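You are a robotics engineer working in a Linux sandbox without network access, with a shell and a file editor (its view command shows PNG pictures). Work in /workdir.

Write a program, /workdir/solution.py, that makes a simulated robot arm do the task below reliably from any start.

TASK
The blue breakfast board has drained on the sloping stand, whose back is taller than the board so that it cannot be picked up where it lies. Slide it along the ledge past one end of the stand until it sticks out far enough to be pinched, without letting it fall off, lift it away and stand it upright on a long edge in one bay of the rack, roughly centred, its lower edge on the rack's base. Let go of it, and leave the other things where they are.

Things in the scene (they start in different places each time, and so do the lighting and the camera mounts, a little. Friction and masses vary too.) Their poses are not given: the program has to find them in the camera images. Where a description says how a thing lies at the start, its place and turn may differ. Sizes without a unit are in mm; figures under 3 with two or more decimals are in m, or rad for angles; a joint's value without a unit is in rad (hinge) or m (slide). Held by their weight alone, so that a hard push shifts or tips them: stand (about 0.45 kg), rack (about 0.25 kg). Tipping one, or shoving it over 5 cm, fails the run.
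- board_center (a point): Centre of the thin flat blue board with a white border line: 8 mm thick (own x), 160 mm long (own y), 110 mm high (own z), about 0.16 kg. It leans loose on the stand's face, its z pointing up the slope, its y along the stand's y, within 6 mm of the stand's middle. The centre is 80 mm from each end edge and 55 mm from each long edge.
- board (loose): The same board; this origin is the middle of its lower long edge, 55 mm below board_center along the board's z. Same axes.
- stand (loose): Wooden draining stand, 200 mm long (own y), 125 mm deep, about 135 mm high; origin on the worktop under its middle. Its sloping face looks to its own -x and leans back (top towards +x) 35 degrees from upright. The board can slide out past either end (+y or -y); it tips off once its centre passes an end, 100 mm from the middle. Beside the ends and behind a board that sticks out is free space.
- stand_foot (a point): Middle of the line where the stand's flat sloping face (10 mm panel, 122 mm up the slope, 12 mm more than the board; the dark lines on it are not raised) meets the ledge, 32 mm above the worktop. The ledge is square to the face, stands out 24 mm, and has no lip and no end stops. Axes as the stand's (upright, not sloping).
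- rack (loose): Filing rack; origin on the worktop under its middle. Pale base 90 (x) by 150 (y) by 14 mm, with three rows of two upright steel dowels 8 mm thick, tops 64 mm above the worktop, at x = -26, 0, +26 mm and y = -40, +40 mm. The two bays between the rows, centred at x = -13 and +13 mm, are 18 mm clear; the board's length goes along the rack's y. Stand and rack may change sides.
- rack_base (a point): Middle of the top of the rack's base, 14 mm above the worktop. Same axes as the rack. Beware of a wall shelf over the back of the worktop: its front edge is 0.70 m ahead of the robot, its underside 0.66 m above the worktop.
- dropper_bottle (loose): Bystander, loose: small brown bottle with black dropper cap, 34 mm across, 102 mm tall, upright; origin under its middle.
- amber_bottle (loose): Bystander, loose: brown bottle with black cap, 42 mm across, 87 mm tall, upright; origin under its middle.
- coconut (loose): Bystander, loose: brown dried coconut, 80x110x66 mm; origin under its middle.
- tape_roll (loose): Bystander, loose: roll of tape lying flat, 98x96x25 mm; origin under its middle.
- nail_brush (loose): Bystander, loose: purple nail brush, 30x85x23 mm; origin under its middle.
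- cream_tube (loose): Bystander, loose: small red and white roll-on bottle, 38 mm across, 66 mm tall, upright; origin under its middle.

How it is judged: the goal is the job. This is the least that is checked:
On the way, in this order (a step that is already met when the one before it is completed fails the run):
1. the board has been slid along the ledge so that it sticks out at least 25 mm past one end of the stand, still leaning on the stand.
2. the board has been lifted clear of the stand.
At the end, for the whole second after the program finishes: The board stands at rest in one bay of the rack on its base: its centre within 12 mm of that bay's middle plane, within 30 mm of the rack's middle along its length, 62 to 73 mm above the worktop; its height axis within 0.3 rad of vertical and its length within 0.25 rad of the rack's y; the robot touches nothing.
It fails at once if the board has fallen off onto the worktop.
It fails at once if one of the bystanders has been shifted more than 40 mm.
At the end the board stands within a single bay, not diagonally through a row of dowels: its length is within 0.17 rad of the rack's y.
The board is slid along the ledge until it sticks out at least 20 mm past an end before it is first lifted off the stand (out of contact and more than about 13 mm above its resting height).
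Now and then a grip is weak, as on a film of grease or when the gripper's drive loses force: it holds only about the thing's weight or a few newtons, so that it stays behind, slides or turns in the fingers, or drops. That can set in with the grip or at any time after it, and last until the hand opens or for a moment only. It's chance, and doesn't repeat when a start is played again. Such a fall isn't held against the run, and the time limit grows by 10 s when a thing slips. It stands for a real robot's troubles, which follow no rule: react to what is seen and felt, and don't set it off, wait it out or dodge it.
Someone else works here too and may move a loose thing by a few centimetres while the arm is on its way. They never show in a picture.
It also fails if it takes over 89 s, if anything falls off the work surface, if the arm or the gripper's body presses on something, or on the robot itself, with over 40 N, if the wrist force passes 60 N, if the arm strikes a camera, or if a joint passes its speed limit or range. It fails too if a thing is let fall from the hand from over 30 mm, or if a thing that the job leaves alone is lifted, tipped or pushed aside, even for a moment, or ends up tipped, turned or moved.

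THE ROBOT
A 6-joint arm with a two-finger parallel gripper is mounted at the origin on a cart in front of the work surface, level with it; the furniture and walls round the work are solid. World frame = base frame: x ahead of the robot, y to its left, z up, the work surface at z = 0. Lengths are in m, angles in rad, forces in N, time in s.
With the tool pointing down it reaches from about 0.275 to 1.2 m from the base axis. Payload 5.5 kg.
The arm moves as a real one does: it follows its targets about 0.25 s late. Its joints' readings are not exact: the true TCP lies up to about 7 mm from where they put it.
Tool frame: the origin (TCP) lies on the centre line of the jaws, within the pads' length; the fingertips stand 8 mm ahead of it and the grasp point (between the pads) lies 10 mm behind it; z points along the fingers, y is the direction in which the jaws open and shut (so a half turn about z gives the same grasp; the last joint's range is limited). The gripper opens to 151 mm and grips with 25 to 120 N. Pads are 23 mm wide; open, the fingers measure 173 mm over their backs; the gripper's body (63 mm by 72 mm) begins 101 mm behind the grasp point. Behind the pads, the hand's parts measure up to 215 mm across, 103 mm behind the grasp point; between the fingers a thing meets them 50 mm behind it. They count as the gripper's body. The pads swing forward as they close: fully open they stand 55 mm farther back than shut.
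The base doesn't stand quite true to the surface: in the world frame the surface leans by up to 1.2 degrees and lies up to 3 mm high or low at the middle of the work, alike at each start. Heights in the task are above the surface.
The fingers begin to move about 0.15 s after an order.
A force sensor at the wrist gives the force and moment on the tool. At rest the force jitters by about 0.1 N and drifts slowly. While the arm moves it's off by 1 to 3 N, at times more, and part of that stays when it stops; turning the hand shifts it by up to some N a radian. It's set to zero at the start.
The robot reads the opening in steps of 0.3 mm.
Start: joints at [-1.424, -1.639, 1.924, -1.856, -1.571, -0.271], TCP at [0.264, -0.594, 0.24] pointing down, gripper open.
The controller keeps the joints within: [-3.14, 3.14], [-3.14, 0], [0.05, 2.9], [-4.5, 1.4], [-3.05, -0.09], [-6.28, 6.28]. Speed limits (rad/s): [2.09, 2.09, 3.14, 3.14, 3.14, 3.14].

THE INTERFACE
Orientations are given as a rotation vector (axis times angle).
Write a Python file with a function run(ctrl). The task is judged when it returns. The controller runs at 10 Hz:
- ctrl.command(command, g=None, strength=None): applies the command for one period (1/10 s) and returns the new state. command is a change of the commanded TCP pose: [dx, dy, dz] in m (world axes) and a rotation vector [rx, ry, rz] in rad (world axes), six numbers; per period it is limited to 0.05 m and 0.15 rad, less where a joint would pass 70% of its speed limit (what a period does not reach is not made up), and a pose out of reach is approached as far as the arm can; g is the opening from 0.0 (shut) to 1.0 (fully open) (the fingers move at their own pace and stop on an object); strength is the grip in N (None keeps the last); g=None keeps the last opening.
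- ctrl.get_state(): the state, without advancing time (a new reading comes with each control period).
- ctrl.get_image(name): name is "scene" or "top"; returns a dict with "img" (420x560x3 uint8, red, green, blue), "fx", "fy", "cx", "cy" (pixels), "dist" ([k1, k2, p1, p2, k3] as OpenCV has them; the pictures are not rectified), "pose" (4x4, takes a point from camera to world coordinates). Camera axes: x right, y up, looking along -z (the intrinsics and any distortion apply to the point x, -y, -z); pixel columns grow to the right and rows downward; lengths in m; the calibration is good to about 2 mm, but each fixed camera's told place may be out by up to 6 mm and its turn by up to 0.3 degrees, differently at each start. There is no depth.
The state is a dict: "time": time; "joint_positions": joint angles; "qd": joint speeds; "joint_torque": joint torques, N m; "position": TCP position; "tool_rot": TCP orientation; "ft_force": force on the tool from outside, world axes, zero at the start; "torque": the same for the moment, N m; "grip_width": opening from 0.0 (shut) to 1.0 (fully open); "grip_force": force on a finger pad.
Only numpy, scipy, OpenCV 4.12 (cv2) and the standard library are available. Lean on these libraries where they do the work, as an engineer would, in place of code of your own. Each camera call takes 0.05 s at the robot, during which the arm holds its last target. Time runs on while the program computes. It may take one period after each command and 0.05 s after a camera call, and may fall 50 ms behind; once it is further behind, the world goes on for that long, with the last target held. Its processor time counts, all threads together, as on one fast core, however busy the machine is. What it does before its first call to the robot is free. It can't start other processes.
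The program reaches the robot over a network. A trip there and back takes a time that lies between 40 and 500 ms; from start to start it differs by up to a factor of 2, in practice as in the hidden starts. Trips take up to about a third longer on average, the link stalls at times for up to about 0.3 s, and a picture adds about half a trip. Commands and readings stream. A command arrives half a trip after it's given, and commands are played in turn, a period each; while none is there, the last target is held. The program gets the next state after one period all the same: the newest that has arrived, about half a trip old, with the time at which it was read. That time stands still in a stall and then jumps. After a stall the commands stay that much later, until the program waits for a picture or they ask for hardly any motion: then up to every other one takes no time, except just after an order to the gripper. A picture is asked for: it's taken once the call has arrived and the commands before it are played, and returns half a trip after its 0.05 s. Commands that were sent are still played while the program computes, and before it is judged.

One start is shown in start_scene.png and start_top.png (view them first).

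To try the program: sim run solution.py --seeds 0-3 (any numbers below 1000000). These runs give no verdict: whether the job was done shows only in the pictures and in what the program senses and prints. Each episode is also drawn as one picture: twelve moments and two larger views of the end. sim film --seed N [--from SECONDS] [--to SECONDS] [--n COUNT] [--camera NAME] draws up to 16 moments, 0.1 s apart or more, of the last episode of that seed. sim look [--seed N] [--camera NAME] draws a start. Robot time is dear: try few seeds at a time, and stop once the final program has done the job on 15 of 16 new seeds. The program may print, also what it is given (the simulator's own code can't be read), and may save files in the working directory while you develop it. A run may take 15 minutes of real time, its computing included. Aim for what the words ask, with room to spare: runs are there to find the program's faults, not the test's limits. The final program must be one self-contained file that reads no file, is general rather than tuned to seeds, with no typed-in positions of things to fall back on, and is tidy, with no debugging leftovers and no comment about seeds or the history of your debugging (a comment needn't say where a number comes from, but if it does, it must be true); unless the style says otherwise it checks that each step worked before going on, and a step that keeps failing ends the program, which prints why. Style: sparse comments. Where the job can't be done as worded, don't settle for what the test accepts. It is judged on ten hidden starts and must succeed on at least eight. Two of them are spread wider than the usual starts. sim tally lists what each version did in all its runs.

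View /workdir/start_scene.png

View /workdir/start_top.png

```bash
cd /workdir; ls -la; sim --help; sim run --help; sim look --help; sim film --help; nproc; python3 -V
```

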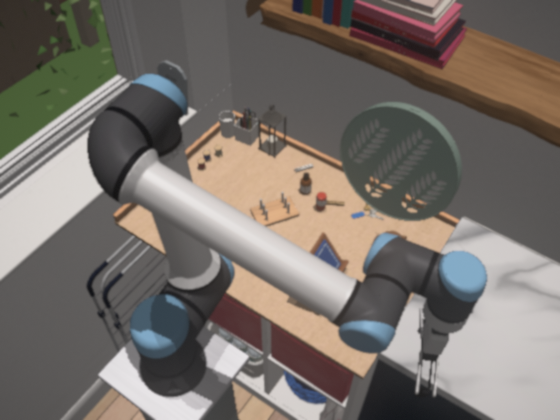

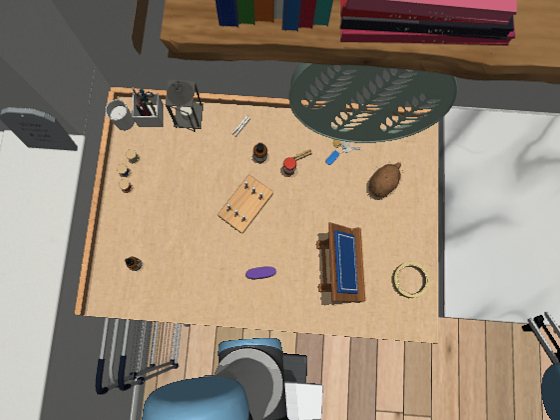

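```text
total 596
drwxr-xr-x  3 agent agent   4096 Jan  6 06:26 .
drwxr-xr-x 23 root  root    4096 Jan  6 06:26 ..
drwxr-xr-x  2 agent agent   4096 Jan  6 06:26 pics
-rw-r--r--  1 agent agent 276490 Jan  1  1970 start_scene.png
-rw-r--r--  1 agent agent 319425 Jan  1  1970 start_top.png
usage: sim [-h] {run,look,film,tally} ...

positional arguments:
  {run,look,film,tally}

options:
  -h, --help            show this help message and exit
usage: sim run [-h] [--seeds SEEDS] [--film] program

positional arguments:
  program

options:
  -h, --help     show this help message and exit
  --seeds SEEDS
  --film
usage: sim look [-h] [--seed SEED] [--camera CAMERA]

options:
  -h, --help       show this help message and exit
  --seed SEED
  --camera CAMERA
usage: sim film [-h] [--seed SEED] [--from START] [--to STOP] [--n N]
                [--camera CAMERA]

options:
  -h, --help       show this help message and exit
  --seed SEED
  --from START
  --to STOP
  --n N
  --camera CAMERA
4
Python 3.13.15
```

```bash
cd /workdir; for s in 1 2 3 4 5 6 7 8; do sim look --seed $s --camera top; done; ls pics; python3 -c "import cv2,scipy,numpy;print(cv2.__version__,scipy.__version__,numpy.__version__)"; pip list 2>/dev/null
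```

```text
picture: /workdir/pics/look_1.png
picture: /workdir/pics/look_2.png
picture: /workdir/pics/look_3.png
picture: /workdir/pics/look_4.png
picture: /workdir/pics/look_5.png
picture: /workdir/pics/look_6.png
picture: /workdir/pics/look_7.png
picture: /workdir/pics/look_8.png
look_1.png
look_2.png
look_3.png
look_4.png
look_5.png
look_6.png
look_7.png
look_8.png
4.12.0 1.16.1 2.3.5
```

```bash
cd /workdir; python3 -c "
import cv2,numpy as np
im=[cv2.imread(f'pics/look_{i}.png') for i in range(1,9)]
print(im[0].shape)
cv2.imwrite('m.png',np.vstack([np.hstack(im[i:i+2]) for i in range(0,8,2)]))"
```

View /workdir/m.png

```text
(420, 560, 3)
```

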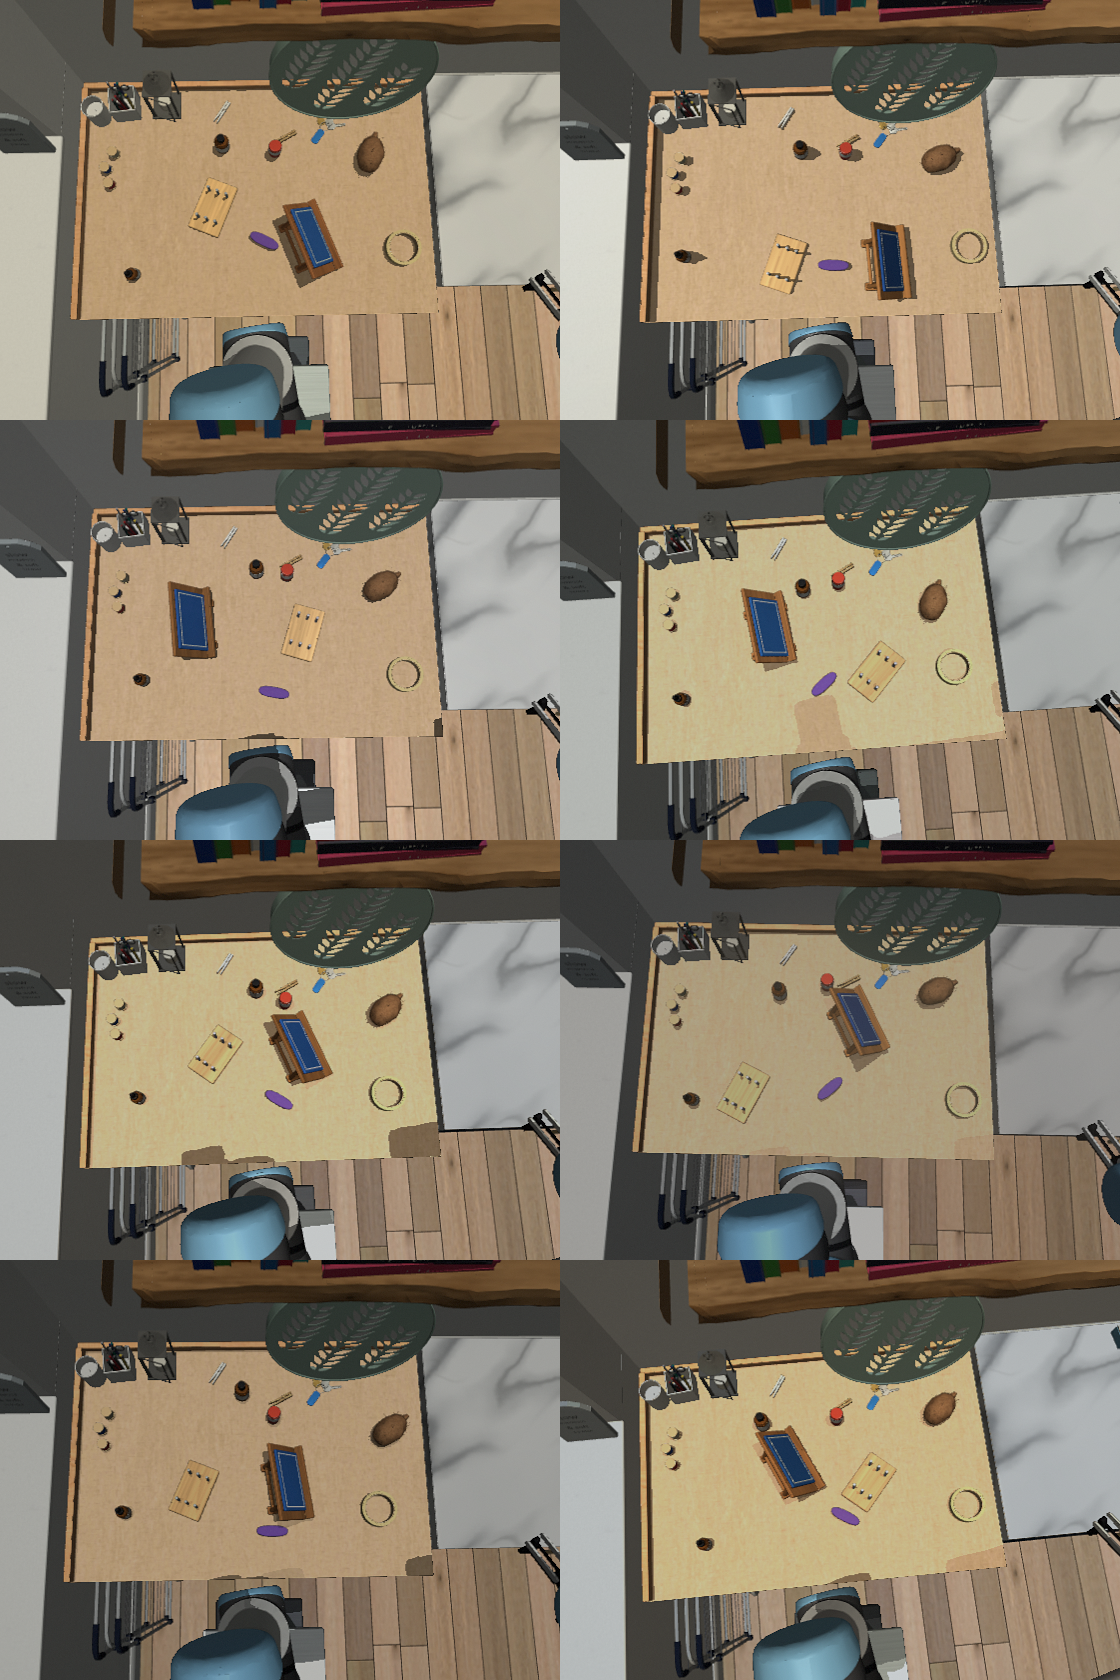

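```bash
cd /workdir; mkdir -p d; cat > grab.py <<'E'
import numpy as np, pickle, time, os
def run(ctrl):
    s=ctrl.get_state(); print(s)
    out={'s':s}
    for n in ('top','scene'):
        out[n]=ctrl.get_image(n); print({k:v for k,v in out[n].items() if k!='img'}, ctrl.get_state()['time'])
    pickle.dump(out,open(f'/workdir/d/start_{time.time_ns()}.pkl','wb'))
    print(os.getcwd())
E
sim run grab.py --seeds 1-2; ls d pics
```

```text
seed 1: ran (2.17 s)
  peaks (forces smoothed over 0.04 s; joint_speed as a share of its limit): {'wrist_N': 0.03, 'joint_speed': 0.0}
  printed:
    {'time': 0.0, 'joint_positions': array([-1.42399703, -1.63869224,  1.92420303, -1.85631126, -1.5707952 ,
           -0.27099179]), 'qd': array([-3.24205777e-04,  1.30857426e-04, -1.37709999e-03, -9.71046506e-05,
            2.76910873e-04,  1.30016232e-03]), 'joint_torque': array([ 2.06551711e-01, -4.20797408e+01, -4.67660242e+01, -4.47360985e+00,
           -8.97854924e-03,  2.28892552e-02]), 'position': array([ 0.26373921, -0.59411037,  0.24000534]), 'tool_rot': array([ 2.63382818e+00, -1.71246567e+00,  5.64667660e-06]), 'ft_force': array([0., 0., 0.]), 'torque': array([0.00606845, 0.0040454 , 0.00228666]), 'grip_force': 0.0, 'grip_width': 0.9990716180371354}
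    {'fx': 494.21888977527584, 'fy': 494.21888977527584, 'cx': 263.90013496139085, 'cy': 207.63781680123762, 'dist': array([-0.01043597,  0.        ,  0.        ,  0.        ,  0.        ]), 'pose': array([[-0.01914376,  0.98133335, -0.19135927,  0.30811606],
           [-0.99964858, -0.01527652,  0.02166432,  0.04018154],
           [ 0.01833661,  0.19170676,  0.98128094,  1.35308216],
           [ 0.        ,  0.        ,  0.        ,  1.        ]])} 0.3083
    {'fx': 569.241820146871, 'fy': 569.241820146871, 'cx': 286.22621570324156, 'cy': 210.76425581814962, 'dist': array([-0.11491801,  0.        ,  0.        ,  0.        ,  0.        ]), 'pose': array([[ 0.56295881,  0.63519508, -0.52877649, -0.38128251],
           [-0.82632951,  0.44498872, -0.34520224, -0.61348391],
           [ 0.01602881,  0.63127826,  0.77539076,  1.51255849],
           [ 0.        ,  0.        ,  0.        ,  1.        ]])} 0.6917
    /workdir
seed 2: ran (2.02 s)
  peaks (forces smoothed over 0.04 s; joint_speed as a share of its limit): {'wrist_N': 0.03, 'joint_speed': 0.0}
  printed:
    {'time': 0.0, 'joint_positions': array([-1.42397488, -1.63869168,  1.92421361, -1.85629642, -1.5708131 ,
           -0.27097859]), 'qd': array([-0.00047109, -0.00060455,  0.00037776,  0.0003769 , -0.00029383,
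           -0.00059369]), 'joint_torque': array([ 2.01298339e-01, -4.21014547e+01, -4.67791788e+01, -4.47775919e+00,
           -3.39643038e-02, -1.77946313e-02]), 'position': array([ 0.26374373, -0.59409405,  0.23999614]), 'tool_rot': array([-2.6338334e+00,  1.7124523e+00,  4.2453499e-05]), 'ft_force': array([0., 0., 0.]), 'torque': array([-9.31576154e-05,  8.81613420e-04,  6.64818907e-04]), 'grip_force': 0.0, 'grip_width': 0.9990716180371354}
    {'fx': 494.21888977527584, 'fy': 494.21888977527584, 'cx': 263.90013496139085, 'cy': 207.63781680123762, 'dist': array([-0.01043597,  0.        ,  0.        ,  0.        ,  0.        ]), 'pose': array([[-0.02889068,  0.97718646, -0.21040901,  0.29403841],
           [-0.99956275, -0.02691687,  0.01223923,  0.03309726],
           [ 0.00629646,  0.21067061,  0.97753683,  1.38189413],
           [ 0.        ,  0.        ,  0.        ,  1.        ]])} 0.2833
    {'fx': 569.241820146871, 'fy': 569.241820146871, 'cx': 286.22621570324156, 'cy': 210.76425581814962, 'dist': array([-0.11491801,  0.        ,  0.        ,  0.        ,  0.        ]), 'pose': array([[ 0.56674241,  0.63514998, -0.5247738 , -0.40219055],
           [-0.82364932,  0.45233265, -0.34204818, -0.63207806],
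           [ 0.02012043,  0.6260828 ,  0.77949695,  1.51851307],
           [ 0.        ,  0.        ,  0.        ,  1.        ]])} 0.6167
    /workdir
2 run
d:
start_1799216903997054363.pkl
start_1799216904644307736.pkl

pics:
look_1.png
look_2.png
look_3.png
look_4.png
look_5.png
look_6.png
look_7.png
look_8.png
```

```bash
cd /workdir; cat > kin.py <<'E'
import numpy as np
from scipy.spatial.transform import Rotation as Rot
D=[0.1807,0,0,0.17415,0.11985,0.11655];A=[0,-0.6127,-0.57155,0,0,0];AL=[np.pi/2,0,0,np.pi/2,-np.pi/2,0]
def frames(q):
    T=np.diag([-1.,-1,1,1]);o=[T]
    for t,d,a,al in zip(q,D,A,AL):
        c,s,ca,sa=np.cos(t),np.sin(t),np.cos(al),np.sin(al)
        T=T@np.array([[c,-s*ca,s*sa,a*c],[s,c*ca,-c*sa,a*s],[0,sa,ca,d],[0,0,0,1]]);o.append(T)
    return o
if __name__=='__main__':
    np.set_printoptions(precision=4,suppress=True)
    print(frames([-1.42399703, -1.63869224,  1.92420303, -1.85631126, -1.5707952 ,-0.27099179])[-1])
    print(Rot.from_rotvec([ 2.63382818e+00, -1.71246567e+00,  5.64667660e-06]).as_matrix())
E
python3 kin.py; python3 -c "
import cv2,numpy as np,pickle,glob
f=sorted(glob.glob('d/start*'))
r=[]
for p in f:
    d=pickle.load(open(p,'rb'))
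    r.append(cv2.resize(d['top']['img'][170:310,170:370,::-1],None,fx=5,fy=5,interpolation=cv2.INTER_NEAREST))
cv2.imwrite('m.png',np.vstack(r))"
```

View /workdir/m.png

```text
[[-0.914  -0.4057  0.      0.2639]
 [-0.4057  0.914  -0.     -0.5945]
 [ 0.     -0.     -1.      0.5145]
 [ 0.      0.      0.      1.    ]]
[[ 0.4057 -0.914   0.    ]
 [-0.914  -0.4057 -0.    ]
 [ 0.      0.     -1.    ]]
```

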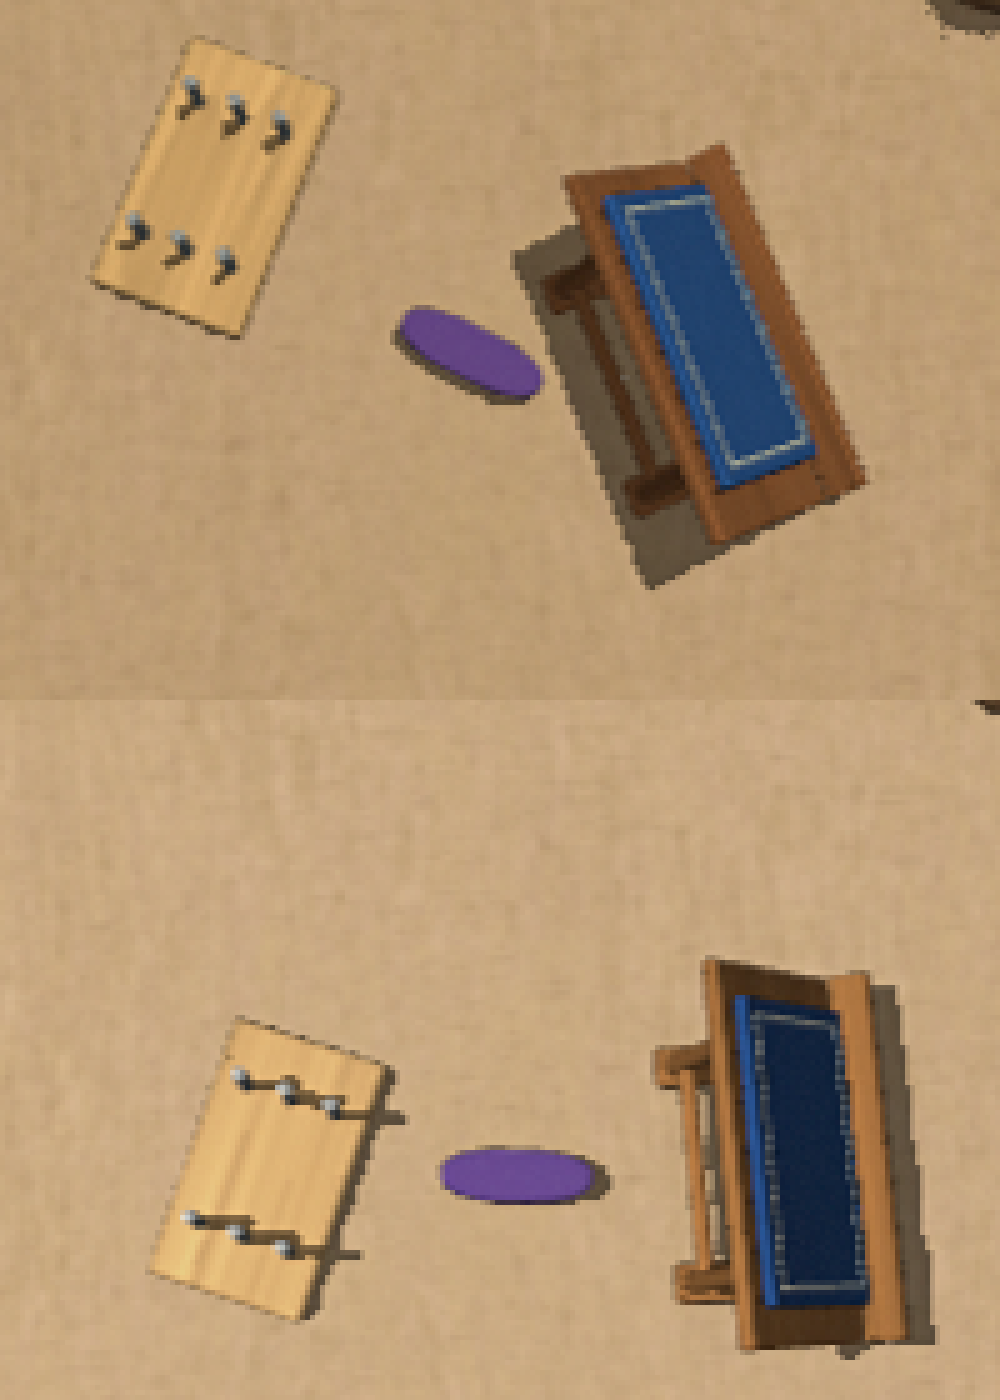

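```bash
cd /workdir; for s in $(seq 9 48); do sim look --seed $s --camera top >/dev/null; done; python3 -c "
import cv2,numpy as np
im=[cv2.imread(f'pics/look_{i}.png')[90:340,100:440] for i in range(9,49)]
for i,m in enumerate(im): im[i]=cv2.putText(m.copy(),str(i+9),(5,240),0,0.6,(0,0,255),2)
cv2.imwrite('m.png',np.vstack([np.hstack(im[i:i+4]) for i in range(0,20,4)]))
cv2.imwrite('m2.png',np.vstack([np.hstack(im[i:i+4]) for i in range(20,40,4)]))"
```

View /workdir/m.png

View /workdir/m2.png

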